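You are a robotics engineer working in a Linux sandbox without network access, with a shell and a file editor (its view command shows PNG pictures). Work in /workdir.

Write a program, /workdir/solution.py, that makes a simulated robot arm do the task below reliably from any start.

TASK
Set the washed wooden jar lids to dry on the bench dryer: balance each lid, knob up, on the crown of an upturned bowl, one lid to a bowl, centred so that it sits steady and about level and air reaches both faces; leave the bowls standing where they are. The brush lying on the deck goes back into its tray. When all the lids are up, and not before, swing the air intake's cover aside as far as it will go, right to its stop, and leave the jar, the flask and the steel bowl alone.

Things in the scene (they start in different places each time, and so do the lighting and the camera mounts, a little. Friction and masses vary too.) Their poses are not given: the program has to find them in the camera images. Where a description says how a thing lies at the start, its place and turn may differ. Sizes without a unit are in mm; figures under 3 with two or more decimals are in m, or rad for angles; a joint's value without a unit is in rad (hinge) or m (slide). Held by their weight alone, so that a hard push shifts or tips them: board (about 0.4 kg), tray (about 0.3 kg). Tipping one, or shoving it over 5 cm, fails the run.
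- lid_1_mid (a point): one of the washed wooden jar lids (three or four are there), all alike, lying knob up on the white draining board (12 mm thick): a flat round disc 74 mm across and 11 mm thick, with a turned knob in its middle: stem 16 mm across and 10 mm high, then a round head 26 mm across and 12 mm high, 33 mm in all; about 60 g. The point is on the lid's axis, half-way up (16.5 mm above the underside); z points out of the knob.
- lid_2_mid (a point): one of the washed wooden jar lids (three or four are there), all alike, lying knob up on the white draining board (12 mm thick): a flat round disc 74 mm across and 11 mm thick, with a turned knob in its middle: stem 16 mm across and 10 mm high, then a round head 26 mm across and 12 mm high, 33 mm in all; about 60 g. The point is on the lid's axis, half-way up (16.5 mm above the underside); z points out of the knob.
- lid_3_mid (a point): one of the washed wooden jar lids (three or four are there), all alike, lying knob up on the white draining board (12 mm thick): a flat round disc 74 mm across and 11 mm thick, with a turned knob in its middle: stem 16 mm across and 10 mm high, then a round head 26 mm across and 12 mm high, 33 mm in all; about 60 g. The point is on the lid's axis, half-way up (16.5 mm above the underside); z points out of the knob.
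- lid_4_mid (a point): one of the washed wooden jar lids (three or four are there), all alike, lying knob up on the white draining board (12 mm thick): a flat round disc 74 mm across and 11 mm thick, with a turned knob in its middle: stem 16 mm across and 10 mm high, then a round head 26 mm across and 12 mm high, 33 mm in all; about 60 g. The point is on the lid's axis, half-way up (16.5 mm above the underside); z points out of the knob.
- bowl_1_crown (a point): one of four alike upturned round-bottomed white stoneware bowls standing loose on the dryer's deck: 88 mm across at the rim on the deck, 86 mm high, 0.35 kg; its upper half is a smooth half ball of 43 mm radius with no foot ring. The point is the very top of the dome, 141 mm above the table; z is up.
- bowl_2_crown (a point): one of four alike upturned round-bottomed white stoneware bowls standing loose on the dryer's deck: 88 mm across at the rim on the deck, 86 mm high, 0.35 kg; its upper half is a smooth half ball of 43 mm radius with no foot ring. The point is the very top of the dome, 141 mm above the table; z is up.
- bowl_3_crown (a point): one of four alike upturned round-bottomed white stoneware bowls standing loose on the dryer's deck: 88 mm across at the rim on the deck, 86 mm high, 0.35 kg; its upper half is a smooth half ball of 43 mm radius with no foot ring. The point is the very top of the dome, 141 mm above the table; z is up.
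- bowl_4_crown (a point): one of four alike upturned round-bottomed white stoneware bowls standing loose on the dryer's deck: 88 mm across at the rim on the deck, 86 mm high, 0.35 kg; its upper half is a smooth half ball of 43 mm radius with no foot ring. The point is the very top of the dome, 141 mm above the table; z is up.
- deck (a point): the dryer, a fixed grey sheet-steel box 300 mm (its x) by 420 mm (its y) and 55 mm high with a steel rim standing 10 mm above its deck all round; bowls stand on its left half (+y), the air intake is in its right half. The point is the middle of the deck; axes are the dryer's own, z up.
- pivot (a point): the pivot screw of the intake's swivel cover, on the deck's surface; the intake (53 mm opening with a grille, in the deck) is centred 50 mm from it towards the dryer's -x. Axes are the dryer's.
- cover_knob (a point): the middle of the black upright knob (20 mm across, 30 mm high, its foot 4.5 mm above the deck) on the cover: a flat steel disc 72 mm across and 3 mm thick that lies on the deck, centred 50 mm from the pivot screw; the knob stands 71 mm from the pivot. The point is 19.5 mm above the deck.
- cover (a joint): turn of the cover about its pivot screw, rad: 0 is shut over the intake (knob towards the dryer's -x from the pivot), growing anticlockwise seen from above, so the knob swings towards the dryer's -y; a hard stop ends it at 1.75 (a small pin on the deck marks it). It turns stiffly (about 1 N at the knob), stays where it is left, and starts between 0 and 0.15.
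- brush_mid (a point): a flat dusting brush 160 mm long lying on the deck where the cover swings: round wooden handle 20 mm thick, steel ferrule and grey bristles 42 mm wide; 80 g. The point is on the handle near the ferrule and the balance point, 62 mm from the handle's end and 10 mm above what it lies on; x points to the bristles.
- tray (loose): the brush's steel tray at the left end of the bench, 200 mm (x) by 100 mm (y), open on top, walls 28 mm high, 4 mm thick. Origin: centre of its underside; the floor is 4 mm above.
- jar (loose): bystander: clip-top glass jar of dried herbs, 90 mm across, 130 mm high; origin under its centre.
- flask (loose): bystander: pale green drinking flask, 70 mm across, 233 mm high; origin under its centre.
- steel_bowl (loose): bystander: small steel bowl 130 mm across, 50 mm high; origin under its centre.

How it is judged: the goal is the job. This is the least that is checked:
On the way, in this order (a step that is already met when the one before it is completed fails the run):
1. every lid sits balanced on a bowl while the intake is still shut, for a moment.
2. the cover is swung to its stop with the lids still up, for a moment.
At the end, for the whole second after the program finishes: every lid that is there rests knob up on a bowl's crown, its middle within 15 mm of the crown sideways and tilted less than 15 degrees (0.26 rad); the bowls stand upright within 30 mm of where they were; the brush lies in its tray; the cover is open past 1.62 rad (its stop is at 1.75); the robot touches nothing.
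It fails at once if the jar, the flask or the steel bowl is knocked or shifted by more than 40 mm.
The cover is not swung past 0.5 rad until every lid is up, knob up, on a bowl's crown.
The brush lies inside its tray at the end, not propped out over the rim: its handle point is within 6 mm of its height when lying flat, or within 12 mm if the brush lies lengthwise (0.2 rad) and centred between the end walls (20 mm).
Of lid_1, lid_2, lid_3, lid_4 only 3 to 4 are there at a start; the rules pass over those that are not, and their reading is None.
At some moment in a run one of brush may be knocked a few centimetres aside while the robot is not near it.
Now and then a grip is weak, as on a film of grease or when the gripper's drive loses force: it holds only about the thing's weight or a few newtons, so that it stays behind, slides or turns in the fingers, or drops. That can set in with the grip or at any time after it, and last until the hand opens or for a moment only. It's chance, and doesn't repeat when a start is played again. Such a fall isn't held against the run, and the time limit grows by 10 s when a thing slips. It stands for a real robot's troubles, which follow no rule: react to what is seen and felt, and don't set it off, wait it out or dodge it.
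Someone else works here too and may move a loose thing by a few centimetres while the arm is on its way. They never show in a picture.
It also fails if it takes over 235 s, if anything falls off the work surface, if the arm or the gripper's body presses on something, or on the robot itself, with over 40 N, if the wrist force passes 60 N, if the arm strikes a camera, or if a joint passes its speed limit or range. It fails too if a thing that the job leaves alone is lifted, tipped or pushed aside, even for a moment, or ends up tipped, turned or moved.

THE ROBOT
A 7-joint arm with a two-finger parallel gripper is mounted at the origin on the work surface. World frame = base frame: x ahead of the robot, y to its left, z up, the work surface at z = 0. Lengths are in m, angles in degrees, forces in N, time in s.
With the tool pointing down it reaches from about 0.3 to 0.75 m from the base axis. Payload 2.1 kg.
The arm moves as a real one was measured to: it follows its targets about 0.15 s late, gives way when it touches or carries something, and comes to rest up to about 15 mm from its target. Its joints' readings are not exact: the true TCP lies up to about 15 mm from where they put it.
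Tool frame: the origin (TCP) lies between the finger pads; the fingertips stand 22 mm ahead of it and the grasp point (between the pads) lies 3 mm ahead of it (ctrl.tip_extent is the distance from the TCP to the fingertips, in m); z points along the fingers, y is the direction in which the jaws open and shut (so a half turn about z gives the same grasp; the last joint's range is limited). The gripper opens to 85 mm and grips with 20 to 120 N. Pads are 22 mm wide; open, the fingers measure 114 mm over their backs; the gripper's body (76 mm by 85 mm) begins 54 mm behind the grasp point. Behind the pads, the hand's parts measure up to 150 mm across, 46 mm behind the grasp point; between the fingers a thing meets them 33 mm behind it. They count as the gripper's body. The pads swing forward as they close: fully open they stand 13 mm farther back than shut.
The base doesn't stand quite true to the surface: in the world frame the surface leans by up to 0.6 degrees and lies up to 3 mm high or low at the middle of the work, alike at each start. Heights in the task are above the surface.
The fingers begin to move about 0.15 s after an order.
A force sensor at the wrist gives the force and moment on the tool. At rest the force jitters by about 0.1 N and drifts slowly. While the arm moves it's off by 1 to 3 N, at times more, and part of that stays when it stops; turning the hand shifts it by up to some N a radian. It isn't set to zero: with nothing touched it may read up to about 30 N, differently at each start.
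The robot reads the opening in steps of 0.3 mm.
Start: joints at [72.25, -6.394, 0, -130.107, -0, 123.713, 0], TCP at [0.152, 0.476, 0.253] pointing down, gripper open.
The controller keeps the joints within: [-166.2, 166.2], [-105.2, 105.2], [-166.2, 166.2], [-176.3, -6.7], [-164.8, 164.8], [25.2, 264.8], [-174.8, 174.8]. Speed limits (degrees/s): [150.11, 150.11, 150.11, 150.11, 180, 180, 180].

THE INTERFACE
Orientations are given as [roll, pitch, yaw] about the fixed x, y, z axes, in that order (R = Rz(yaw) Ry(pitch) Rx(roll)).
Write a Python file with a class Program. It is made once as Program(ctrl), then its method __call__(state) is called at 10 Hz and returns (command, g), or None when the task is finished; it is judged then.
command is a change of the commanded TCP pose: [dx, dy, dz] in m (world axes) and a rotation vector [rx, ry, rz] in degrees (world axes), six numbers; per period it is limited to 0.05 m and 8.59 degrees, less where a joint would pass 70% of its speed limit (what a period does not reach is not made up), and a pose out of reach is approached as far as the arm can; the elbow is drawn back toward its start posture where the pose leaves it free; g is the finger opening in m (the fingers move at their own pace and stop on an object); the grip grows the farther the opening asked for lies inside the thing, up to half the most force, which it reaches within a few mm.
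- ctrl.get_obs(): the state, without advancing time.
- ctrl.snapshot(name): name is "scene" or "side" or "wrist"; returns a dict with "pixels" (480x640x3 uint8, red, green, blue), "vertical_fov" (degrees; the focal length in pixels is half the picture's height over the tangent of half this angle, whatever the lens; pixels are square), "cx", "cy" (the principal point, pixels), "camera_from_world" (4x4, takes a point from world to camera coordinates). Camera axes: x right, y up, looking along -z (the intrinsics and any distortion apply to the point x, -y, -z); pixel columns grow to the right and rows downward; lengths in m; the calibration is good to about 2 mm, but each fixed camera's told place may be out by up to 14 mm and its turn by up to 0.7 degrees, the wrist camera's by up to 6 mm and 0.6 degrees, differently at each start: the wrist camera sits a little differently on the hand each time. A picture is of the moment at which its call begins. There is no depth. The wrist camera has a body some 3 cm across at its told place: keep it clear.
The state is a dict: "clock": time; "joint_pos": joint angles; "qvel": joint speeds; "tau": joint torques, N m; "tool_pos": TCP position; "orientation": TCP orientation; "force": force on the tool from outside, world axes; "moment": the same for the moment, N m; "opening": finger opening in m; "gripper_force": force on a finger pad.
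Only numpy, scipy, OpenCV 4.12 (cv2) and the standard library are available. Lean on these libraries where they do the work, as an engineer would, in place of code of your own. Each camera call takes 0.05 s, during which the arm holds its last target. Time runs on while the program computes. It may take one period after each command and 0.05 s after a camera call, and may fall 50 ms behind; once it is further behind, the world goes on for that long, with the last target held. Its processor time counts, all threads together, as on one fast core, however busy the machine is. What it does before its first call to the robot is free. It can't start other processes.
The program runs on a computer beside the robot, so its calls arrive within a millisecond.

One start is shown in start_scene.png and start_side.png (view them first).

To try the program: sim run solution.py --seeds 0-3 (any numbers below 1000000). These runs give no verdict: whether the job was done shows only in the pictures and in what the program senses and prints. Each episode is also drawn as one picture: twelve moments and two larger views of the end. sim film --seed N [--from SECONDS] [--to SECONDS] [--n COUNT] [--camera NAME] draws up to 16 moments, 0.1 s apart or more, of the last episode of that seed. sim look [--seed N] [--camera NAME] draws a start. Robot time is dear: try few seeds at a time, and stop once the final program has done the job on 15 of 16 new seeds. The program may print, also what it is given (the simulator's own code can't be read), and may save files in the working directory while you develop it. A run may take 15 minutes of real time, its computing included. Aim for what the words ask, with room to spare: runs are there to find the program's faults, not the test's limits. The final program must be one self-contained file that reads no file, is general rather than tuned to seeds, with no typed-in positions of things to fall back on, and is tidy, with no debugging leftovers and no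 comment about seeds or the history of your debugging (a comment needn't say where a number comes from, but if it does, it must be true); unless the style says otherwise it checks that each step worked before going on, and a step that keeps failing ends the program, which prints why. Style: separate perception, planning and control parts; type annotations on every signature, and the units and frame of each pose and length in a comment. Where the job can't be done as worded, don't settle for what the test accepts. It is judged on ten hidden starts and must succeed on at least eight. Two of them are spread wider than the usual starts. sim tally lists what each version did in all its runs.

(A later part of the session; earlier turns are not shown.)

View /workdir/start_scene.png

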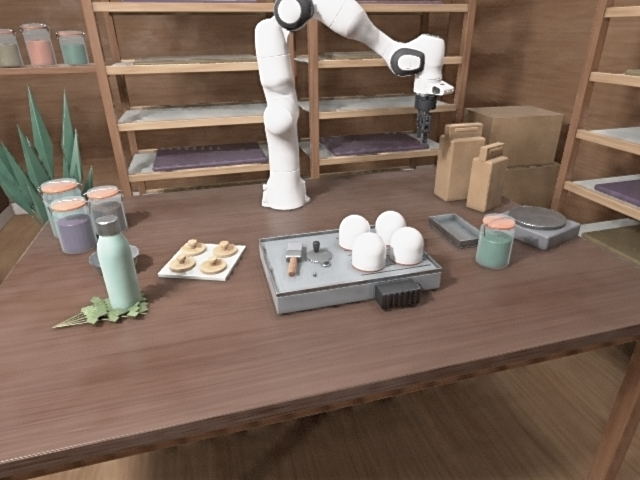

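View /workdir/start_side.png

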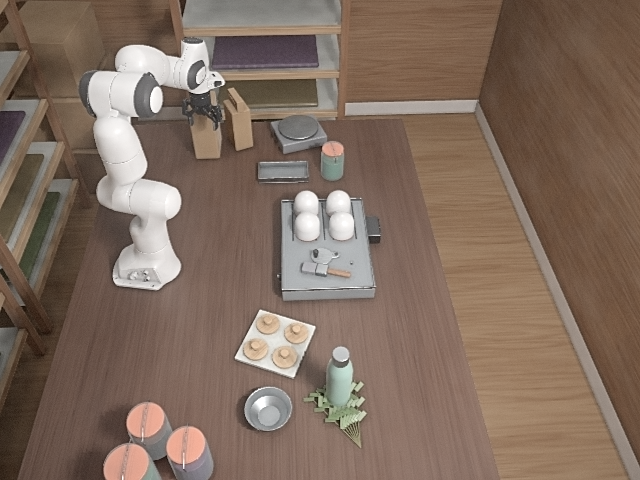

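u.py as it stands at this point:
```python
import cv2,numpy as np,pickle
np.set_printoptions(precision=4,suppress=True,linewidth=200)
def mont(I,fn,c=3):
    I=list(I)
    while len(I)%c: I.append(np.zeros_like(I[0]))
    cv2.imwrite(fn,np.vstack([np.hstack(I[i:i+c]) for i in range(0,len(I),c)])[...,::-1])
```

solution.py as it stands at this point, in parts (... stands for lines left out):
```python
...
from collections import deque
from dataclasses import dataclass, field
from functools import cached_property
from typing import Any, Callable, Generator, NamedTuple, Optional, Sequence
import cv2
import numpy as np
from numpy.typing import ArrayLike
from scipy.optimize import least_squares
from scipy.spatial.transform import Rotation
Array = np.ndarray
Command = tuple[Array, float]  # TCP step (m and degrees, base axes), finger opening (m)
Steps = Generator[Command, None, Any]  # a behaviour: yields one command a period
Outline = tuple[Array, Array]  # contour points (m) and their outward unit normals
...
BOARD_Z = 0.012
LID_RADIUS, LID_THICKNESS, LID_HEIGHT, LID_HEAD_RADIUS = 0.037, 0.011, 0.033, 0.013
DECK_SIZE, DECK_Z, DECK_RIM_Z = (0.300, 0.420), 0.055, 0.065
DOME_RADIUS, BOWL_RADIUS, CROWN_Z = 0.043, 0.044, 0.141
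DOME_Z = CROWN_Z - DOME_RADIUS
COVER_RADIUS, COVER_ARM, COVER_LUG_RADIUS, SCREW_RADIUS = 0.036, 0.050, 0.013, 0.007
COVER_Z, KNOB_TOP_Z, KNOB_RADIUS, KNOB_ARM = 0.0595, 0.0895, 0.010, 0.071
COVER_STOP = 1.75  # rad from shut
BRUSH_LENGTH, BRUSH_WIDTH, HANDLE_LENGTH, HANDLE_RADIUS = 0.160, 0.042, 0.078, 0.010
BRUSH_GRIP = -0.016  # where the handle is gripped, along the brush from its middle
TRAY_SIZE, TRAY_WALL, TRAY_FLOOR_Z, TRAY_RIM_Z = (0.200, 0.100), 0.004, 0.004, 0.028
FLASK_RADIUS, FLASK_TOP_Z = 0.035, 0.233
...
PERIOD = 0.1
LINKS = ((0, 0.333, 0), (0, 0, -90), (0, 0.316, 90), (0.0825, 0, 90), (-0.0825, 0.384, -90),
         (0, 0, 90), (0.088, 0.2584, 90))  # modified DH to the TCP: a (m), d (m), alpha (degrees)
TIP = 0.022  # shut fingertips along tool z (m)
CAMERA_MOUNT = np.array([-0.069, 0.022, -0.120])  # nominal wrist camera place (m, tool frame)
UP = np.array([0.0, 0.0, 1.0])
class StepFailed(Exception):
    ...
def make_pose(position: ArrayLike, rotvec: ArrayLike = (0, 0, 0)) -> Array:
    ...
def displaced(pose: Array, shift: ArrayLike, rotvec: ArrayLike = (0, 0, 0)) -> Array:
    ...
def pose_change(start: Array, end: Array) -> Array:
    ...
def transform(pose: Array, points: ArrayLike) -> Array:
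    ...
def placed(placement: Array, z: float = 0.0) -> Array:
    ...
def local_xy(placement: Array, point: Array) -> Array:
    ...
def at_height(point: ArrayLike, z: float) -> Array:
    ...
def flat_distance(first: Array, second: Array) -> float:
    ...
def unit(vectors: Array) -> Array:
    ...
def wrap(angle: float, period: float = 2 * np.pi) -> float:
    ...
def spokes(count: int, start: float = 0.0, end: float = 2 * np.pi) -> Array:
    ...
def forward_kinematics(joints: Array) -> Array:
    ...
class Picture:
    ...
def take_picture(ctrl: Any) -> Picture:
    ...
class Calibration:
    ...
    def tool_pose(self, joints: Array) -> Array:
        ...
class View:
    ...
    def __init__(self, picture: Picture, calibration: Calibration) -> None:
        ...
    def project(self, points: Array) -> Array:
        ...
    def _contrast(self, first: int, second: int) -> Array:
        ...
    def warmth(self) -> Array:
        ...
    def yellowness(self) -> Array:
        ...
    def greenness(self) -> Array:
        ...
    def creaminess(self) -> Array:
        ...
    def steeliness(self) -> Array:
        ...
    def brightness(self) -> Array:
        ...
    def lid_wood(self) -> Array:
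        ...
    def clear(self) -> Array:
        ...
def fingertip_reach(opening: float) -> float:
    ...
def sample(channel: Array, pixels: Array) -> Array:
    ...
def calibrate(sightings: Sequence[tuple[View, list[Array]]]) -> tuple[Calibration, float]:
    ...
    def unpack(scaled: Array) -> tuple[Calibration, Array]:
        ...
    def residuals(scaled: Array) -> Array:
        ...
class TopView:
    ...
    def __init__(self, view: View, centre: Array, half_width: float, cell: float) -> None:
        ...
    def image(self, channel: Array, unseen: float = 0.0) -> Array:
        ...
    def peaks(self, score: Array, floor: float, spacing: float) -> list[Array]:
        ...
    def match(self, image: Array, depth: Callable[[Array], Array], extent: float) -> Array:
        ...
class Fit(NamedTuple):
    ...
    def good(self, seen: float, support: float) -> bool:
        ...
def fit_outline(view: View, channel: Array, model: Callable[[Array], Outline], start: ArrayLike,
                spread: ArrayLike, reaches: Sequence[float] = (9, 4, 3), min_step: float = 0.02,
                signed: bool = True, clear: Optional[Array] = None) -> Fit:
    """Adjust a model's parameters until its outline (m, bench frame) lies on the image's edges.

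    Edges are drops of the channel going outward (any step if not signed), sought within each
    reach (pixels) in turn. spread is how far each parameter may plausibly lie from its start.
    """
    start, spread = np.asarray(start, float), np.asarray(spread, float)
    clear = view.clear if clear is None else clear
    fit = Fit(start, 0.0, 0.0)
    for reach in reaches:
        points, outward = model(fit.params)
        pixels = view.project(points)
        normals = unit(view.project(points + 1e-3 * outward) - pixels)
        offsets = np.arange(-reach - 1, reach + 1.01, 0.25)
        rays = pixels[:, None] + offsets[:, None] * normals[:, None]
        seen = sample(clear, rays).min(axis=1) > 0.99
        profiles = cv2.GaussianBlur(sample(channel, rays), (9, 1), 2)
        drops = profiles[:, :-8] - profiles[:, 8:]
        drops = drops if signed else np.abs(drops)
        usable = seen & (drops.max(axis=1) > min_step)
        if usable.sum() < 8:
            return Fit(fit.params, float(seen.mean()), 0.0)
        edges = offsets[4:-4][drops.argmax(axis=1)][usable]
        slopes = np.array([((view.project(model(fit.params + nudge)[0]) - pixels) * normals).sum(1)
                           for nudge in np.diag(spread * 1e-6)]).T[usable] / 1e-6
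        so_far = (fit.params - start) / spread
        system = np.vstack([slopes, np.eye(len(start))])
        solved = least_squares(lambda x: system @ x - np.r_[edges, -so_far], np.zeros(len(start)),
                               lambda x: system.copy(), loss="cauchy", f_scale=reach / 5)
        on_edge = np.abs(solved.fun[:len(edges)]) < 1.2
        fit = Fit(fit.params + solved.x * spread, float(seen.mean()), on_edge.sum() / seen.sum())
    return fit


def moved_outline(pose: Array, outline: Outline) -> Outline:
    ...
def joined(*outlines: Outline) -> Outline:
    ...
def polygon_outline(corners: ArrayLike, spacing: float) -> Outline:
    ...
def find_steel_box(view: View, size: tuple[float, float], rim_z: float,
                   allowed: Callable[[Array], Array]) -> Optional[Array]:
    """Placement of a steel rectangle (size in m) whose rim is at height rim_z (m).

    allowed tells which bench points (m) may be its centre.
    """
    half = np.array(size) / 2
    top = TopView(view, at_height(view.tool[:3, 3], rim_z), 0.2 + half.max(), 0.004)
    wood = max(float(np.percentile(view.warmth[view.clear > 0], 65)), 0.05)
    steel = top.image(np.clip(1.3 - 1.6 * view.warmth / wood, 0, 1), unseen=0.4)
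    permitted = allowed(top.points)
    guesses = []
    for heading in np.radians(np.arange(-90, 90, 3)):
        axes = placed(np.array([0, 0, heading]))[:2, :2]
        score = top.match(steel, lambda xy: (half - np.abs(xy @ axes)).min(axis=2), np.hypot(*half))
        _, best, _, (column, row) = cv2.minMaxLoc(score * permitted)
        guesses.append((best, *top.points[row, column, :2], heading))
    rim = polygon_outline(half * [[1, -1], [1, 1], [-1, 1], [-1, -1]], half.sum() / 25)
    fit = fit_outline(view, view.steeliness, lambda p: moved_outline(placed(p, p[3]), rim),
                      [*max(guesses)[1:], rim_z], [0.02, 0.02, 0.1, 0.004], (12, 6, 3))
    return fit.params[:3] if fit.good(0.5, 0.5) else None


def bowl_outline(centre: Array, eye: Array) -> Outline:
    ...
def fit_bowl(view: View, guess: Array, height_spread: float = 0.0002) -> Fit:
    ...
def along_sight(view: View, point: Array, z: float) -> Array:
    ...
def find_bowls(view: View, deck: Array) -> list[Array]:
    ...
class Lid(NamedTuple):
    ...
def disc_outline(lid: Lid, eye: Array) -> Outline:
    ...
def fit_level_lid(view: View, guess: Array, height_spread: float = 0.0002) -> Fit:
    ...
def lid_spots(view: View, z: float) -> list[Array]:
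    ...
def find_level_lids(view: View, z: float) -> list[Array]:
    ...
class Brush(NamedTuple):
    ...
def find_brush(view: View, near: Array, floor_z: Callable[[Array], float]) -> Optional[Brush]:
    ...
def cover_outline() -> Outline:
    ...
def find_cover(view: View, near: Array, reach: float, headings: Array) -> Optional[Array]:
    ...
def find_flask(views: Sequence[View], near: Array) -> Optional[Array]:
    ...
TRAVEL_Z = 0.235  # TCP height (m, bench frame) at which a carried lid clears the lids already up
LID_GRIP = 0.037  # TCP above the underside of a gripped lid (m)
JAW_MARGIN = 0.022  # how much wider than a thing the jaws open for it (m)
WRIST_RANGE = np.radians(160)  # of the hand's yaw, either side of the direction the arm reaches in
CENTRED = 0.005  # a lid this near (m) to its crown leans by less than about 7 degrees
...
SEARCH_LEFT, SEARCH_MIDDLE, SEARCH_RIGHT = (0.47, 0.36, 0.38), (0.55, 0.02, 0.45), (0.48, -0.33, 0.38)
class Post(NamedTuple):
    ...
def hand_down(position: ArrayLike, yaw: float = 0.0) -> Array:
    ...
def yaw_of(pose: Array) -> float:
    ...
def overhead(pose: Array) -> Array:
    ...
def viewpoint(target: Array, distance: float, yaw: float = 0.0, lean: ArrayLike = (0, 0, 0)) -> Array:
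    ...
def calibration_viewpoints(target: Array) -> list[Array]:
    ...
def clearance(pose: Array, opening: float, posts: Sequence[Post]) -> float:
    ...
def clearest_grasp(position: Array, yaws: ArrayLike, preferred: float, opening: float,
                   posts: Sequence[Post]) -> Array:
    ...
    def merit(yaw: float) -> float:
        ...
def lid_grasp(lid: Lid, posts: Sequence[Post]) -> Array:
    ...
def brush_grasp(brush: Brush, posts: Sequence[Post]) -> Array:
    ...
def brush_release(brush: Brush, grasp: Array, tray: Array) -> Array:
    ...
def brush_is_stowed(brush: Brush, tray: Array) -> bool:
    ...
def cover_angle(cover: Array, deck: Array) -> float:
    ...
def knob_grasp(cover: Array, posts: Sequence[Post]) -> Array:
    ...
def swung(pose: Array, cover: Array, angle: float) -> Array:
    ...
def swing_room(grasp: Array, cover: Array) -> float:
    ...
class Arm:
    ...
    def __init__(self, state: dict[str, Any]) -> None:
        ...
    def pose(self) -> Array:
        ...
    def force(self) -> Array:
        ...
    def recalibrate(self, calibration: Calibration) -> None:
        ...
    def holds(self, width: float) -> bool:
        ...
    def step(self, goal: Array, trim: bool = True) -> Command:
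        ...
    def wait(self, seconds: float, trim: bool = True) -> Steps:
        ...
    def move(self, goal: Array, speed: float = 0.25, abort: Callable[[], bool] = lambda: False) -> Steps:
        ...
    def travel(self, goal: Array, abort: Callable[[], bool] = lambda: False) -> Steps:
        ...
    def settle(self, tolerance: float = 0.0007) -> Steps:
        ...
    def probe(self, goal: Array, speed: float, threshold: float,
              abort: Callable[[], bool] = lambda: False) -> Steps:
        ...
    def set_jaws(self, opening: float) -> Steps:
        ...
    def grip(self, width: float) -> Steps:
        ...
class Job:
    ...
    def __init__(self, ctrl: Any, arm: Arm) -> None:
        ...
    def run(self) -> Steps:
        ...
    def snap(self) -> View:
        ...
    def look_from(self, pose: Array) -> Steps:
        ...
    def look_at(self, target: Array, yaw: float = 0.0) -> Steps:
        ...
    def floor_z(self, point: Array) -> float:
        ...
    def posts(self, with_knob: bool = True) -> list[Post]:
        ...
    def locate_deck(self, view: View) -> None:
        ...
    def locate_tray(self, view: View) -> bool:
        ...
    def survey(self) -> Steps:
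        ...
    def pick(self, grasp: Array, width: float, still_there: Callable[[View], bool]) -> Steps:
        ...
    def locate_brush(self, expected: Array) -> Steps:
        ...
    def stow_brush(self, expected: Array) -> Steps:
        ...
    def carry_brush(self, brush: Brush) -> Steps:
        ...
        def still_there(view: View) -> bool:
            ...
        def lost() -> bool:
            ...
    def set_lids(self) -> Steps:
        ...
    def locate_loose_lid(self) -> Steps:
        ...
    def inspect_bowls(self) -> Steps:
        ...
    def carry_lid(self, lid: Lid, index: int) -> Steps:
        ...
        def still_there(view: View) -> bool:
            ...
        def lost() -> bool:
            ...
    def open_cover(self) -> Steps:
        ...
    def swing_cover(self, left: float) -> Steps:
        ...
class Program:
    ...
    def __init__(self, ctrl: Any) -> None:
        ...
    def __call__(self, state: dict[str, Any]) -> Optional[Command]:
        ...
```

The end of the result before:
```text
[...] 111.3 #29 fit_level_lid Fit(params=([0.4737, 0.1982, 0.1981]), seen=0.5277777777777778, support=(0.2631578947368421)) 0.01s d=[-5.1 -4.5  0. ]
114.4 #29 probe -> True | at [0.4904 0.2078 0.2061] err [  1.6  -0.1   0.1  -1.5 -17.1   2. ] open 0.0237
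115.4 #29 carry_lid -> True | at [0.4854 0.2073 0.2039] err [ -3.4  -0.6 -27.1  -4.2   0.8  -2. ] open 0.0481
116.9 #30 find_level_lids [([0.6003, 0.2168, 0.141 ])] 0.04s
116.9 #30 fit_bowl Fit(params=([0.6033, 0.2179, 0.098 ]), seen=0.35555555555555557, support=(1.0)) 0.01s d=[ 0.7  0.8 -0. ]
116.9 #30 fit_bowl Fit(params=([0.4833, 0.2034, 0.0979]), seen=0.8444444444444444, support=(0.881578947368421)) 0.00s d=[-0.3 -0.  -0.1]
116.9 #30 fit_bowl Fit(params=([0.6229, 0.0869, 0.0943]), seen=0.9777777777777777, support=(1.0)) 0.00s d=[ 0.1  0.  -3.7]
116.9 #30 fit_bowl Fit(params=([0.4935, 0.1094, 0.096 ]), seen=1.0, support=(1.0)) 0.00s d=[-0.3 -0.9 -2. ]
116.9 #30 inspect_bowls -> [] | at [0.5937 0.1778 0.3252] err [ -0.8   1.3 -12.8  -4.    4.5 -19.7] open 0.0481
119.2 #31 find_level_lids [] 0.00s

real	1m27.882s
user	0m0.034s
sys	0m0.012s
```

```bash
cd /workdir; cat >> u.py <<'E'
import solution as S
def load(s):
    L=pickle.load(open(f'd/s{s}.pkl','rb')); c=S.Calibration(**L['cal'])
    L['v']=[S.View(S.Picture(**p),c) for p in L['pics']]; return L
def show(s,idx,fn='m.png',c=3):
    L=load(s); mont([cv2.putText(L['pics'][i]['pixels'].copy(),f'{s}#{i}',(5,470),0,.7,(255,255,0),2) for i in idx],fn,c)
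def trace(s,a,b):
    for st,g,p in load(s)['log']:
        if a<=st['clock']<=b: print(round(st['clock'],1),(g[:3,3]*1e3).round(1),(S.pose_change(g,p)*1e3).round(1),st['force'].round(1),round(st['opening']*1e3,1),round(st['gripper_force'],1))
E
python3 -c "
from u import *
show(1,[9,10,12,15,16,20,23,26,30]);trace(1,43.9,46.6);trace(1,50.5,55.2);trace(1,89.3,92.6)
L=load(1);f0=L['log'][0][0]['force']
print([(round(s['clock'],1),(s['force']-f0).round()) for s,_,_ in L['log'] if np.linalg.norm(s['force']-f0)>8][::3])"
```

View /workdir/m.png

```text
43.9 [ 515.1 -249.5   49. ] [ 0.2 -0.  -0.8 -1.6 -4.  -0.1] [-1.2 -4.9 -1.8] 48.1 0.0
44.0 [ 515.1 -249.5   49. ] [ 1.7 -0.7 -0.9 -2.4 -5.3  0.1] [-0.7 -4.5 -1.7] 48.1 0.0
44.1 [ 515.1 -249.5   49. ] [ 2.6 -1.2 -0.4 -3.1 -6.7  0.2] [-0.8 -4.7 -1.8] 48.1 0.0
44.2 [ 515.1 -249.5   49. ] [ 2.7 -1.3 -0.3 -3.4 -7.   0.3] [-1.1 -4.6 -1.9] 48.1 0.0
44.3 [ 515.1 -249.5   49. ] [ 2.7 -1.3 -0.3 -3.5 -6.8  0.3] [-1.1 -4.6 -2. ] 48.1 0.0
44.4 [ 515.1 -249.5   49. ] [ 2.7 -1.3 -0.3 -3.5 -6.8  0.2] [-1.1 -4.6 -1.8] 48.1 0.0
44.5 [ 515.1 -249.5   49. ] [ 2.7 -1.3 -0.3 -3.6 -6.7  0.2] [-1.  -4.5 -1.8] 48.1 0.0
44.6 [ 515.1 -249.5   49. ] [ 2.7 -1.3 -0.3 -3.6 -6.7  0.2] [-0.8 -4.7 -1.9] 48.1 0.0
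44.7 [ 515.1 -249.5   49. ] [ 2.7 -1.3 -0.4 -3.6 -6.6  0.1] [-0.9 -4.6 -2. ] 48.1 0.0
44.8 [ 515.1 -249.5   49. ] [ 2.7 -1.3 -0.4 -3.6 -6.6  0.1] [-1.  -4.6 -1.9] 48.1 0.0
44.9 [ 515.1 -249.5   49. ] [ 2.6 -1.3 -0.4 -3.5 -6.5  0.1] [-1.  -4.6 -2.2] 48.1 0.0
45.0 [ 515.1 -249.5   49. ] [ 2.3 -1.1 -0.7 -3.2 -5.8  0. ] [-0.8 -4.6 -2.1] 48.1 0.0
45.1 [ 515.1 -249.5   49. ] [ 1.7 -0.9 -1.1 -2.7 -4.8  0. ] [-1.  -4.5 -1.9] 48.1 0.0
45.2 [ 515.1 -249.5   49. ] [ 1.3 -0.7 -1.4 -2.3 -3.9  0. ] [-1.  -4.9 -1.9] 48.1 0.0
45.3 [ 515.1 -249.5   49. ] [ 1.  -0.5 -1.6 -2.  -3.5  0. ] [-0.9 -4.6 -1.9] 48.1 0.0
45.4 [ 515.1 -249.5   49. ] [ 0.9 -0.5 -1.7 -1.9 -3.3  0.1] [-0.7 -4.6 -1.9] 48.1 0.0
45.5 [ 515.1 -249.5   49. ] [ 0.9 -0.5 -1.7 -1.9 -3.3  0.1] [-0.7 -4.6 -1.8] 48.1 0.0
45.6 [ 515.1 -249.5   49. ] [ 0.9 -0.4 -1.7 -1.8 -3.3  0.1] [-0.8 -4.8 -1.9] 48.1 0.0
45.7 [ 515.1 -249.5   49. ] [ 0.9 -0.4 -1.7 -1.8 -3.3  0.1] [-0.8 -4.7 -2. ] 48.1 0.0
45.8 [ 515.1 -249.5   49. ] [ 0.9 -0.4 -1.7 -1.8 -3.3  0.1] [-0.7 -4.7 -2. ] 48.1 0.0
45.9 [ 515.1 -249.5   49. ] [ 1.  -0.5 -1.6 -1.8 -3.5  0.2] [-0.7 -4.7 -2. ] 48.1 0.0
46.0 [ 515.1 -249.5   49. ] [ 1.2 -0.5 -1.3 -2.  -4.1  0.2] [-1.  -4.6 -2.1] 48.1 0.0
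46.1 [ 515.1 -249.5   49. ] [ 1.4 -0.6 -0.8 -2.3 -4.8  0.2] [-0.9 -4.4 -2.2] 42.0 0.0
46.2 [ 515.1 -249.5   49. ] [ 1.4 -0.6 -0.7 -2.4 -5.   0.1] [-1.  -4.5 -2.1] 27.1 0.0
46.3 [ 515.1 -249.5   49. ] [ 1.6 -0.6  0.2 -2.9 -6.2  0.2] [-1.2 -4.4 -2.4] 23.7 58.8
46.4 [ 515.1 -249.5   52.7] [ 0.8 -0.3 -4.  -2.2 -4.8  0.2] [-1.  -3.9  0.7] 23.7 59.2
46.5 [ 515.1 -249.5   62.8] [  0.8  -0.3 -14.1  -2.2  -4.8   0.2] [-0.9 -4.6 -2. ] 23.7 58.9
50.6 [602.3 216.6 185. ] [-3.4 -2.2  9.  -9.1 40.9 -5.6] [-0.9 -4.6 -2.9] 23.4 58.8
50.7 [602.3 216.6 185. ] [-2.5 -2.1  0.5 -9.6 42.2 -6. ] [-0.2 -4.5 -3.9] 23.4 58.8
50.8 [602.3 216.6 185. ] [-1.2 -1.7 -1.7 -9.8 38.5 -5.8] [-0.8 -5.  -3.1] 23.4 58.8
50.9 [602.3 216.6 185. ] [ 0.2 -0.7 -1.3 -9.3 32.1 -4.8] [-0.7 -4.5 -2.6] 23.4 58.8
51.0 [602.3 216.6 185. ] [ 1.3  0.1 -1.1 -9.4 27.  -3.9] [-1.1 -4.5 -2.3] 23.4 58.8
51.1 [602.3 216.6 185. ] [ 2.3  0.5 -0.9 -9.8 22.4 -3.4] [-0.9 -4.5 -2.7] 23.4 58.8
51.2 [602.3 216.6 185. ] [  3.2   0.7  -0.7 -10.4  18.4  -3.2] [-1.2 -4.5 -2.8] 23.4 58.8
51.3 [602.3 216.6 185. ] [  4.    0.7  -0.2 -11.2  14.9  -3.1] [-1.  -4.2 -3.1] 23.4 58.8
51.4 [602.3 216.6 185. ] [  4.    0.5   0.1 -12.1  11.7  -3.1] [-0.9 -4.5 -2.7] 23.4 58.8
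51.5 [602.3 216.6 185. ] [  3.3   0.    0.1 -13.1   8.9  -2.8] [-0.8 -4.5 -2.6] 23.4 58.8
51.6 [602.3 216.6 185. ] [  2.2  -0.5   0.2 -14.2   6.1  -2.4] [-0.9 -4.8 -2.5] 23.4 58.8
51.7 [602.3 216.6 185. ] [  1.1  -1.    0.2 -15.1   3.4  -2.1] [-0.8 -4.8 -2.6] 23.4 58.8
51.8 [602.3 216.6 185. ] [  0.2  -1.5   0.3 -15.9   0.9  -1.7] [-0.6 -4.  -2.7] 23.4 58.8
51.9 [602.3 216.6 185. ] [ -0.3  -1.7   0.4 -16.2  -1.2  -1.7] [-0.6 -4.5 -2.5] 23.4 58.8
52.0 [602.3 216.6 185. ] [ -0.7  -1.5   0.4 -15.   -2.4  -2.9] [-1.  -4.6 -2.7] 23.4 58.8
52.1 [602.3 216.6 185. ] [ -0.7  -1.1   0.3 -13.1  -2.9  -4.7] [-1.  -4.9 -3. ] 23.4 58.8
52.2 [602.3 216.6 185. ] [ -0.7  -0.7   0.2 -11.2  -3.1  -6.7] [-1.  -4.6 -2.6] 23.4 58.8
52.3 [602.3 216.6 185. ] [-0.6 -0.3  0.2 -9.5 -3.1 -8.7] [-0.9 -4.7 -2.9] 23.4 58.8
52.4 [602.3 216.6 185. ] [ -0.5  -0.1   0.2  -8.   -3.  -10.7] [-0.6 -4.6 -2.8] 23.4 58.8
52.5 [602.3 216.6 184.2] [ -0.5  -0.1   1.   -6.8  -2.9 -12.6] [-0.9 -4.7 -2.7] 23.4 58.8
52.6 [602.3 216.6 183.4] [ -0.4  -0.    1.7  -5.9  -2.7 -14. ] [-0.9 -4.7 -2.6] 23.4 58.8
52.7 [602.3 216.6 182.6] [ -0.4  -0.1   2.4  -4.9  -2.3 -13.8] [-0.8 -4.8 -2.3] 23.4 58.8
52.8 [602.3 216.6 181.8] [ -0.5  -0.2   2.9  -4.   -2.  -12.5] [-0.8 -4.6 -2.8] 23.4 58.8
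52.9 [602.3 216.6 181.1] [ -0.8  -0.3   3.   -3.1  -1.7 -10.7] [-1.  -4.2 -2.6] 23.4 58.8
53.0 [602.3 216.6 180.3] [-1.  -0.5  3.1 -2.4 -1.5 -8.9] [-0.8 -4.5 -2.4] 23.4 58.8
53.1 [602.3 216.6 179.5] [-1.2 -0.6  3.1 -1.8 -1.5 -7.1] [-1.1 -4.5 -2.7] 23.4 58.8
53.2 [602.3 216.6 178.7] [-1.5 -0.6  3.3 -1.3 -1.6 -5.6] [-0.7 -4.6 -2.6] 23.4 58.8
53.3 [602.3 216.6 177.9] [-1.6 -0.6  3.4 -0.9 -1.7 -4.3] [-0.9 -4.6 -2.6] 23.4 58.8
53.4 [602.3 216.6 177.1] [-1.8 -0.7  3.7 -0.6 -2.  -3.3] [-1.2 -4.8 -2.4] 23.4 58.8
53.5 [602.3 216.6 176.3] [-1.9 -0.7  3.8 -0.3 -2.1 -2.5] [-1.2 -4.5 -2.5] 23.4 58.8
53.6 [602.3 216.6 175.6] [-1.7 -0.6  3.5 -0.  -2.2 -1.8] [-1.  -4.6 -2.5] 23.4 58.8
53.7 [602.3 216.6 174.8] [-1.4 -0.5  2.7  0.2 -2.1 -1.4] [-0.8 -4.7 -2.3] 23.4 58.8
53.8 [602.3 216.6 176.8] [-1.1 -0.5  0.   0.5 -2.7 -1. ] [-2.1 -5.1  1.6] 23.4 59.2
53.9 [602.3 216.6 176.8] [-1.1 -0.5 -0.   0.6 -2.6 -0.7] [-2.  -5.4  1.5] 23.4 59.2
54.0 [602.3 216.6 176.8] [-1.1 -0.5 -0.   0.6 -2.7 -0.5] [-2.3 -5.2  1.8] 23.4 59.2
54.1 [602.3 216.6 176.8] [-1.  -0.4 -0.2  0.8 -2.9 -0.4] [-0.9 -4.9 -1.8] 29.5 0.0
54.2 [602.3 216.6 176.8] [-0.9 -0.3 -0.2  1.1 -3.4 -0.4] [-1.  -4.8 -1.6] 44.4 0.0
54.3 [602.3 216.6 176.8] [-0.8 -0.2 -0.2  1.2 -3.7 -0.4] [-0.9 -4.6 -1.9] 48.1 0.0
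54.4 [602.3 216.6 179.4] [-0.8 -0.2 -2.8  1.2 -3.7 -0.3] [-1.1 -4.6 -1.9] 48.1 0.0
54.5 [602.3 216.6 185.6] [-0.8 -0.2 -9.   1.2 -3.7 -0.3] [-0.9 -4.7 -1.8] 48.1 0.0
54.6 [602.3 216.6 193. ] [ -0.7  -0.2 -16.4   1.4  -4.   -0.3] [-1.2 -5.  -2.4] 48.1 0.0
54.7 [602.3 216.6 199.2] [  0.9   0.4 -20.7   2.9  -7.8  -0.1] [-1.4 -4.9 -2.7] 48.1 0.0
54.8 [602.3 216.6 201.8] [  4.7   1.8 -18.    6.8 -18.    0. ] [-0.7 -4.7 -2.3] 48.1 0.0
54.9 [602.3 216.6 205.3] [  8.3   3.  -13.7  11.4 -30.4   0.2] [-0.6 -4.9 -2.2] 48.1 0.0
55.0 [602.3 216.6 213.5] [  8.5   3.1 -15.   12.4 -33.9   0.2] [-0.9 -4.7 -2.1] 48.1 0.0
55.1 [602.3 216.6 223.3] [  6.7   2.3 -19.7  10.8 -31.1   0.2] [-1.8 -4.3 -1.9] 48.1 0.0
55.2 [602.3 216.6 231.6] [  5.1   1.4 -22.2   8.6 -27.1   0.1] [-1.5 -5.  -2.9] 48.1 0.0
89.4 [485.4 203.9 185. ] [  1.7   1.5  21.4   6.4 -17.8  -2.6] [-4.1 -1.5 40.4] 23.7 62.6
89.5 [485.4 203.9 185. ] [  1.7   1.4  21.4   6.2 -17.8  -2.7] [-4.1 -1.5 41.3] 23.7 62.6
89.6 [485.4 203.9 185. ] [  1.7   1.4  21.4   6.2 -17.8  -2.7] [-4.1 -1.4 41.3] 23.7 62.6
89.7 [485.4 203.9 184.3] [  1.7   1.4  22.2   6.1 -17.8  -2.8] [-4.  -1.2 41.5] 23.7 62.7
89.8 [485.4 203.9 183.5] [  1.7   1.3  22.9   6.  -17.8  -2.8] [-4.2 -1.2 41.7] 23.7 62.7
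89.9 [485.4 203.9 182.7] [  1.7   1.3  23.7   5.9 -17.8  -2.8] [-4.1 -0.8 42.4] 23.7 62.7
90.0 [485.4 203.9 206.3] [  1.7   1.3   0.    5.8 -17.7  -2.9] [-3.9 -0.8 42.9] 23.7 62.8
90.1 [485.4 203.9 206.3] [  1.7   1.3   0.1   5.8 -18.   -2.9] [-3.7 -0.5 40. ] 23.7 62.5
90.2 [485.4 203.9 206.3] [  1.2   1.1   0.8   5.2 -17.5  -2.6] [-3.4 -0.6 23.1] 23.7 61.1
90.3 [485.4 203.9 206.3] [ -1.5   0.   -1.4   2.  -10.   -2.6] [-5.3 -2.2 44.2] 29.5 28.7
90.4 [485.4 203.9 206.3] [-1.5 -3.6 -2.7  0.3 -7.2 -8.6] [ 0.8 -4.8 17.3] 44.1 9.5
90.5 [485.4 203.9 206.3] [ -1.4  -5.7  -3.3  -0.4  -5.8 -12.4] [-0.5 -2.2 18.2] 48.1 10.0
90.6 [485.4 203.9 208.9] [ -1.5  -5.5  -5.9  -0.7  -6.  -11.5] [-0.8 -3.5 18.5] 48.1 10.2
90.7 [485.4 203.9 215.1] [ -1.6  -5.4 -12.1  -0.8  -6.  -11.3] [-0.7 -4.6 18.6] 48.1 10.3
90.8 [485.4 203.9 222.5] [ -1.6  -5.3 -19.4  -0.8  -6.2 -11.1] [-0.5 -5.4 16.4] 48.1 9.1
90.9 [485.4 203.9 228.7] [ -1.8  -5.1 -25.4  -1.2  -5.4 -10.6] [ 0.3 -5.8  9.5] 48.1 5.8
91.0 [485.4 203.9 231.3] [ -2.9  -4.8 -27.4  -3.5  -0.2  -9.2] [ 0.3 -5.2  2.5] 48.1 2.1
91.1 [487.9 203.3 233.8] [ -8.   -3.1 -29.   -8.   10.3  -5.4] [-1.  -4.8 -2.4] 48.1 0.1
91.2 [494.9 201.5 240.6] [-16.2   0.6 -33.8 -10.6  16.3  -1. ] [-1.3 -3.9 -1.9] 48.1 0.0
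91.3 [505.3 198.9 250.8] [-24.6   4.5 -39.9 -10.3  15.4  -0.3] [-1.8 -4.2 -2.5] 48.1 0.0
91.4 [518.2 195.6 263.4] [-32.    7.  -45.4  -8.4  10.5  -5.6] [-1.2 -4.6 -2.3] 48.1 0.0
91.5 [532.5 192.  277.4] [-38.    8.  -48.4  -6.2   4.6 -11. ] [-1.2 -3.4 -2.2] 48.1 0.0
91.6 [547.4 188.3 291.9] [-42.1   8.3 -49.3  -4.1  -0.7 -13.1] [-0.2 -5.7 -1.7] 48.1 0.0
91.7 [561.7 184.7 305.9] [-43.6   8.5 -48.6  -2.5  -4.7 -13.6] [-1.8 -4.7 -2.5] 48.1 0.0
91.8 [574.6 181.5 318.5] [-42.3   8.3 -46.6  -1.5  -7.  -13.5] [-1.4 -5.7 -1.6] 48.1 0.0
91.9 [585.  178.8 328.7] [-38.    7.3 -42.8  -1.3  -7.7 -13.5] [-0.7 -4.3 -2.7] 48.1 0.0
92.0 [592.  177.1 335.5] [-31.1   5.4 -36.8  -1.7  -7.1 -13.5] [-0.7 -4.2 -1.8] 48.1 0.0
92.1 [594.5 176.4 338. ] [-21.7   3.  -28.4  -2.6  -5.2 -13.4] [-0.1 -4.8 -2.2] 48.1 0.0
92.2 [594.5 176.4 338. ] [-12.6   1.  -20.6  -3.9  -2.  -13.4] [-0.  -5.1 -1.9] 48.1 0.0
92.3 [594.5 176.4 338. ] [ -7.1   0.3 -16.6  -5.5   2.6 -13.3] [-0.6 -5.5 -1.1] 48.1 0.0
92.4 [594.5 176.4 338. ] [ -4.7   0.7 -15.7  -6.9   7.2 -12.5] [-0.9 -4.3 -2.4] 48.1 0.0
92.5 [594.5 176.4 338. ] [ -3.4   1.  -15.1  -7.5   9.6 -11. ] [-1.5 -4.3 -2.2] 48.1 0.0
92.6 [593.9 172.7 337.6] [ -1.6   4.9 -13.2  -7.5   9.5  -9.1] [-0.9 -4.9 -2. ] 48.1 0.0
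[(87.6, array([-7.,  1., 46.])), (87.9, array([-5., -0., 23.])), (88.2, array([-5., -0., 28.])), (88.5, array([-5.,  1., 32.])), (88.8, array([-5.,  1., 35.])), (89.1, array([-5.,  2., 39.])), (89.4, array([-5.,  3., 43.])), (89.7, array([-5.,  3., 44.])), (90.0, array([-5.,  4., 45.])), (90.3, array([-6.,  2., 46.])), (90.6, array([-1.,  1., 21.])), (90.9, array([-0., -1., 12.])), (112.1, array([-5., -1., 21.])), (112.4, array([-5., -1., 25.])), (112.7, array([-5., -1., 30.])), (113.0, array([-5., -1., 34.])), (113.3, array([-5., -1., 38.])), (113.6, array([-5., -1., 41.])), (113.9, array([-5., -1., 44.])), (114.2, array([-5., -2., 45.])), (114.5, array([-4., -1., 27.])), (114.8, array([-2.,  0., 19.])), (115.1, array([-2., -1., 17.]))]
```

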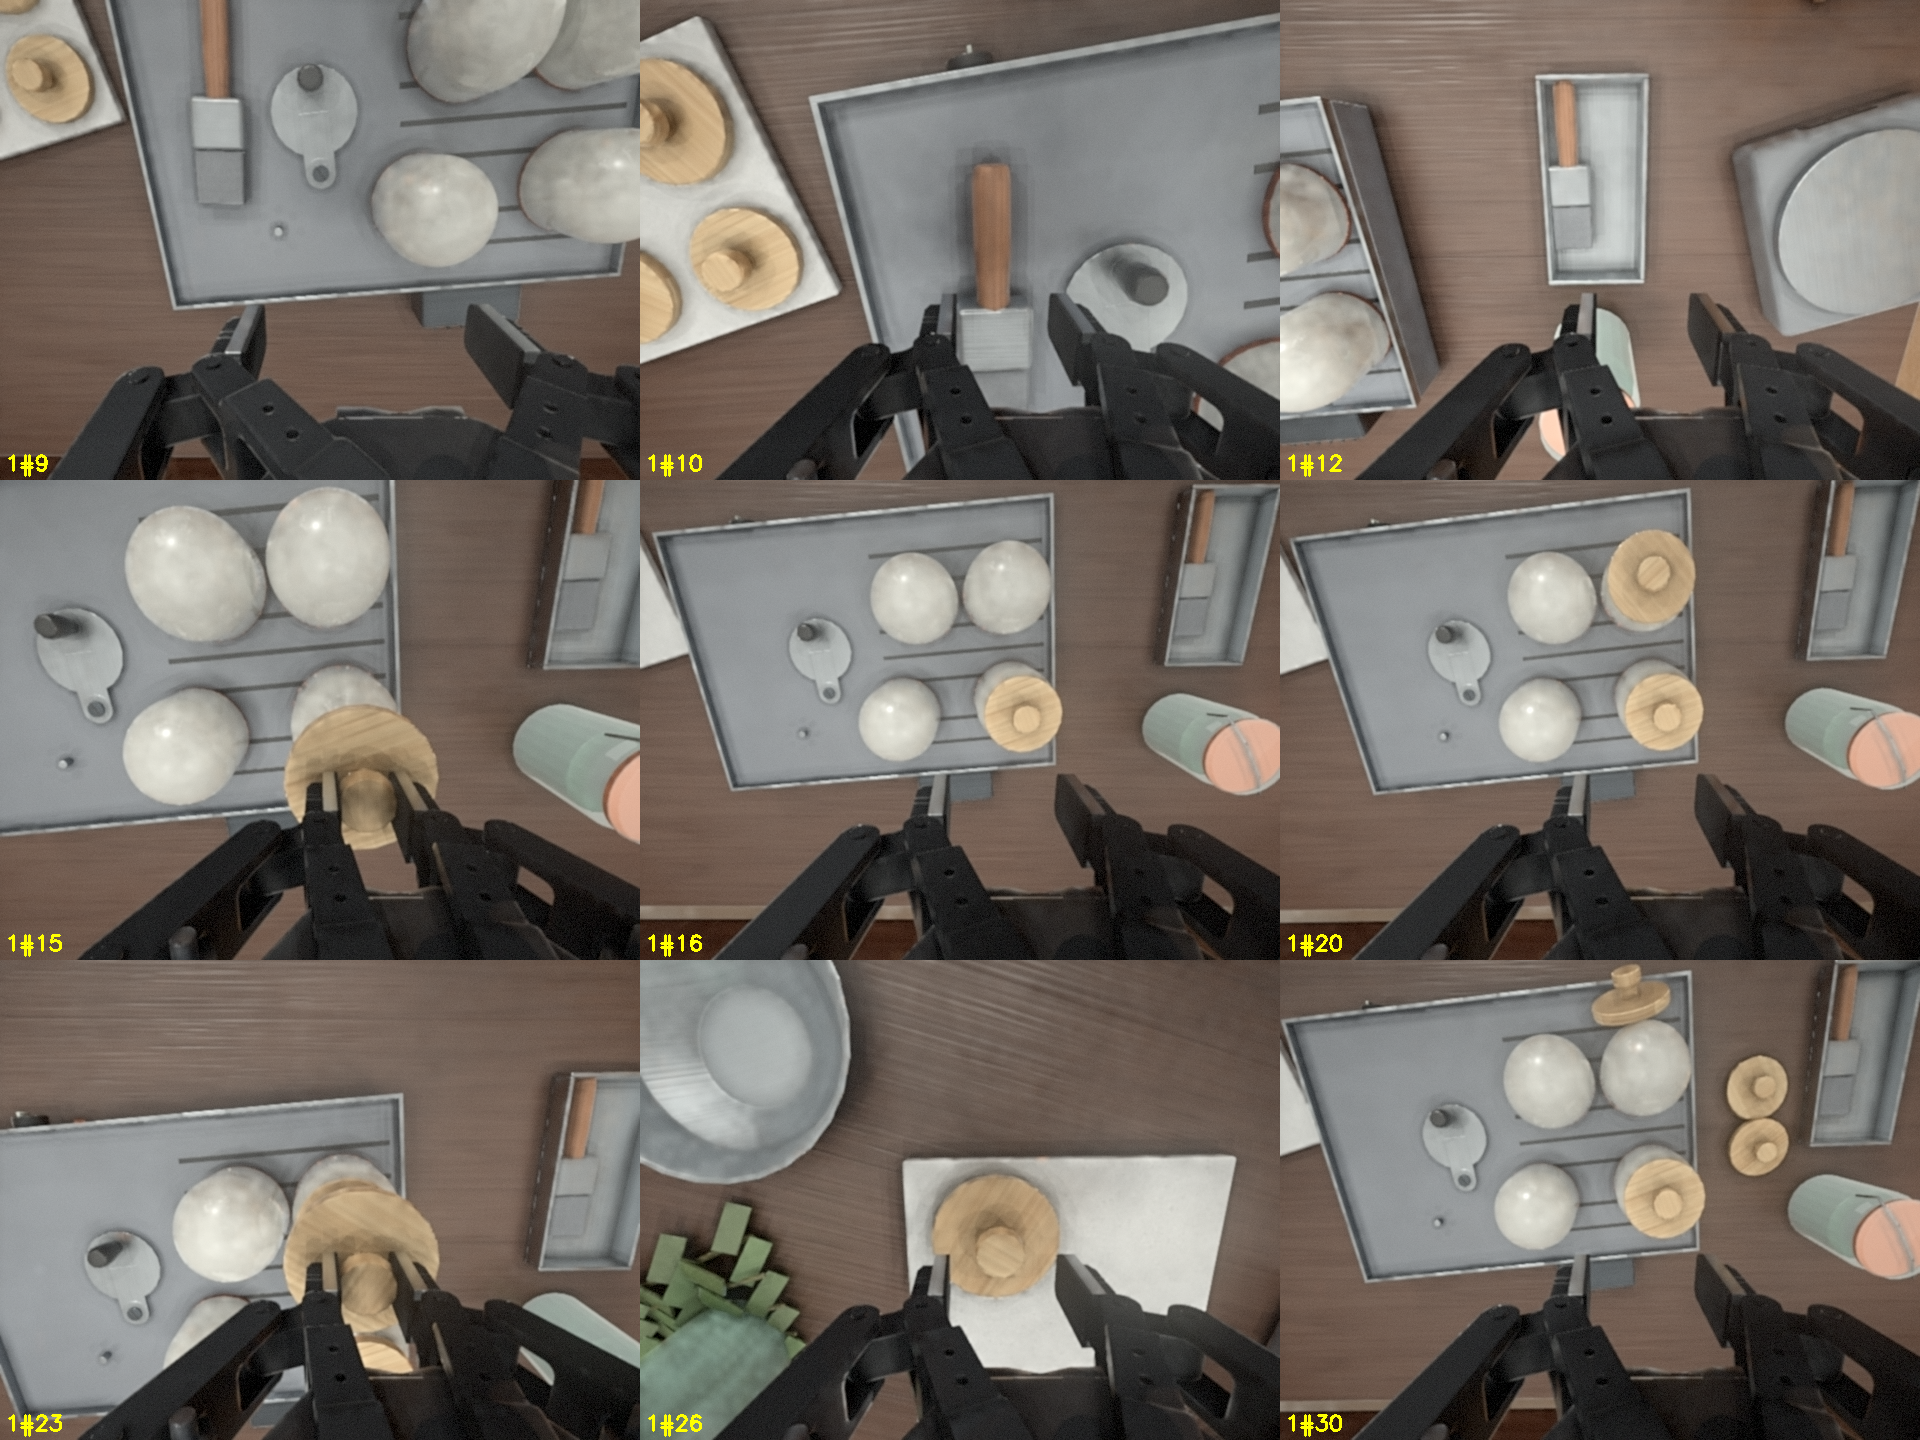

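```bash
cd /workdir; python3 - <<'E'
s=open('solution.py').read()
a=s.index("        so_far = (fit.params - start)"); b=s.index("    return fit\n",a)
s=s[:a]+'''        so_far = (fit.params - start) / spread
        change, weights = np.zeros(len(start)), np.ones(len(edges))
        for _ in range(12):  # Cauchy weights on the edges only, so that the prior always holds
            change = np.linalg.solve((slopes.T * weights) @ slopes + np.eye(len(start)),
                                     (slopes.T * weights) @ edges - so_far)
            misses = slopes @ change - edges
            weights = 1 / (1 + (5 * misses / reach) ** 2)
        fit = Fit(fit.params + change * spread, float(seen.mean()),
                  float((np.abs(misses) < 1.5).sum() / seen.sum()))
'''+s[b:]
s=s.replace("drops = drops if signed else np.abs(drops)","drops = drops if signed else np.linalg.norm(np.atleast_3d(drops), axis=2)")
open('solution.py','w').write(s)
E
cp d/s1.pkl d/s1a.pkl
cat > a3.py <<'E'
from u import *
L=load('1a');V=L['v']
B=[[.4463,-.3647,.012],[.5362,-.3441,.012],[.4254,-.2762,.012],[.5156,-.2492,.012]]
cases=[(13,b) for b in B]+[(14,B[3]),(18,B[2]),(22,B[1]),(26,B[0]),(20,[.601,.217,.141]),(20,[.483,.203,.141])]+[(i,S.transform(V[i].tool,[0,0,.037])) for i in(15,19,23,29)]
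ims=[]
for i,g in cases:
    v=V[i];im=v.picture.pixels.astype(np.float32);print(i,end=' ')
    lg=np.log(v.brightness+.05)
    for ch,sg in [(v.yellowness,1),(np.dstack([v.yellowness,.3*lg]),0),(np.dstack([v.yellowness,.15*lg]),0),(v.yellowness+.1*lg,1)]:
        f=S.fit_outline(v,ch,lambda p:S.disc_outline(S.Lid(p,S.UP),v.eye),g,[.02]*3,(14,6,3),.012,sg)
        print(str(((f.params-g)*1e3).round(1)).ljust(20),'%.2f'%f.support,end=' | ')
    print()
    if i in(14,26,20,15,23):
        c=v.project(np.array(g)).astype(int)-95;c=np.maximum(c,0)
        for src in(v.picture.pixels,np.dstack([np.clip(v.yellowness*1200+30,0,255).astype(np.uint8)]*3)):
            z=cv2.resize(src[c[1]:c[1]+190,c[0]:c[0]+190],None,fx=2.5,fy=2.5)
            for p in v.project(S.disc_outline(S.Lid(np.array(g),S.UP),v.eye)[0]): cv2.circle(z,tuple(((p-c+.5)*2.5).astype(int)),1,(255,0,0),-1)
            ims.append(z)
mont(ims,'m.png',4)
E
python3 a3.py
```

View /workdir/m.png

```text
13 [-0.5 -0.8 -1.8]     0.90 | [-1.3 -1.6 -0.6]     0.83 | [-0.3 -1.7 -6.8]     0.97 | [-0.4 -2.  -9.1]     1.00 | 
13 [ 0.2 -0.2 -1.5]     0.99 | [-2.7  3.  47.5]     0.50 | [-3.4  3.7 49.7]     0.49 | [  2.3  -1.3 -10. ]  1.00 | 
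13 [0.2 0.3 1.3]        0.99 | [-2.9 -1.3 40.6]     0.51 | [-2.4 -1.7 42.3]     0.47 | [-0.5  0.9 -7.6]     1.00 | 
13 [ 0.   0.1 -3.1]     0.97 | [-1.4  0.3 26.6]     0.57 | [-1.8 -0.5 29.2]     0.53 | [  1.6   1.4 -10.8]  1.00 | 
14 [ 1.1  0.7 -3.4]     0.97 | [-1.7  1.6 13.5]     0.64 | [-1.7  1.  15.8]     0.58 | [ 2.   1.  -5.3]     0.97 | 
18 [ 0.6  1.  -3.5]     0.91 | [ 1.8  1.6 -5.5]     0.88 | [ 1.8  1.5 -5.5]     0.98 | [ 1.7  1.5 -5.9]     1.00 | 
22 [ 1.5  0.5 -2.8]     0.77 | [ 2.3  0.7 -4. ]     0.98 | [ 2.2  0.7 -3.9]     0.95 | [ 2.4  0.8 -4.8]     0.95 | 
26 [ 1.5  0.6 -5. ]     0.78 | [ 1.9  0.9 -5.5]     1.00 | [ 1.8  0.9 -5.6]     0.93 | [ 1.9  1.  -6.3]     0.97 | 
20 [-1.9 -0.9  4.5]     0.97 | [ 1.5  0.7 -7. ]     0.99 | [ 0.3 -0.4 -3.4]     0.96 | [ 0.2  0.1 -2.8]     0.99 | 
20 [-0.7 -0.6 -1.6]     0.72 | [ 5.4 -5.9 19.6]     0.57 | [-0.7 -0.4 -4.1]     0.97 | [-1.1 -0.1 -5.2]     0.94 | 
15 [-0.   0.4  1.7]     0.91 | [ 0.5  0.2 -1.2]     1.00 | [ 0.6  0.4 -1.8]     0.97 | [0.7 0.3 1.3]        0.88 | 
19 [0.2 0.4 0.8]        0.94 | [ 0.5 -0.  -0.8]     0.94 | [ 0.8  0.3 -2. ]     0.97 | [ 0.3 -0.2  0.6]     0.82 | 
23 [-0.8 -0.1 -9.7]     0.56 | [ 1.1 -0.2  0.8]     0.68 | [-0.2 -0.8 -8. ]     0.57 | [-1.3 -0.4 -8.4]     0.46 | 
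29 [-3.6 -5.6 17.7]     0.31 | [ 1.2  0.6 -2.5]     0.82 | [-3.  -4.9 16.5]     0.37 | [-5.8 -7.2 19.3]     0.30 |
```

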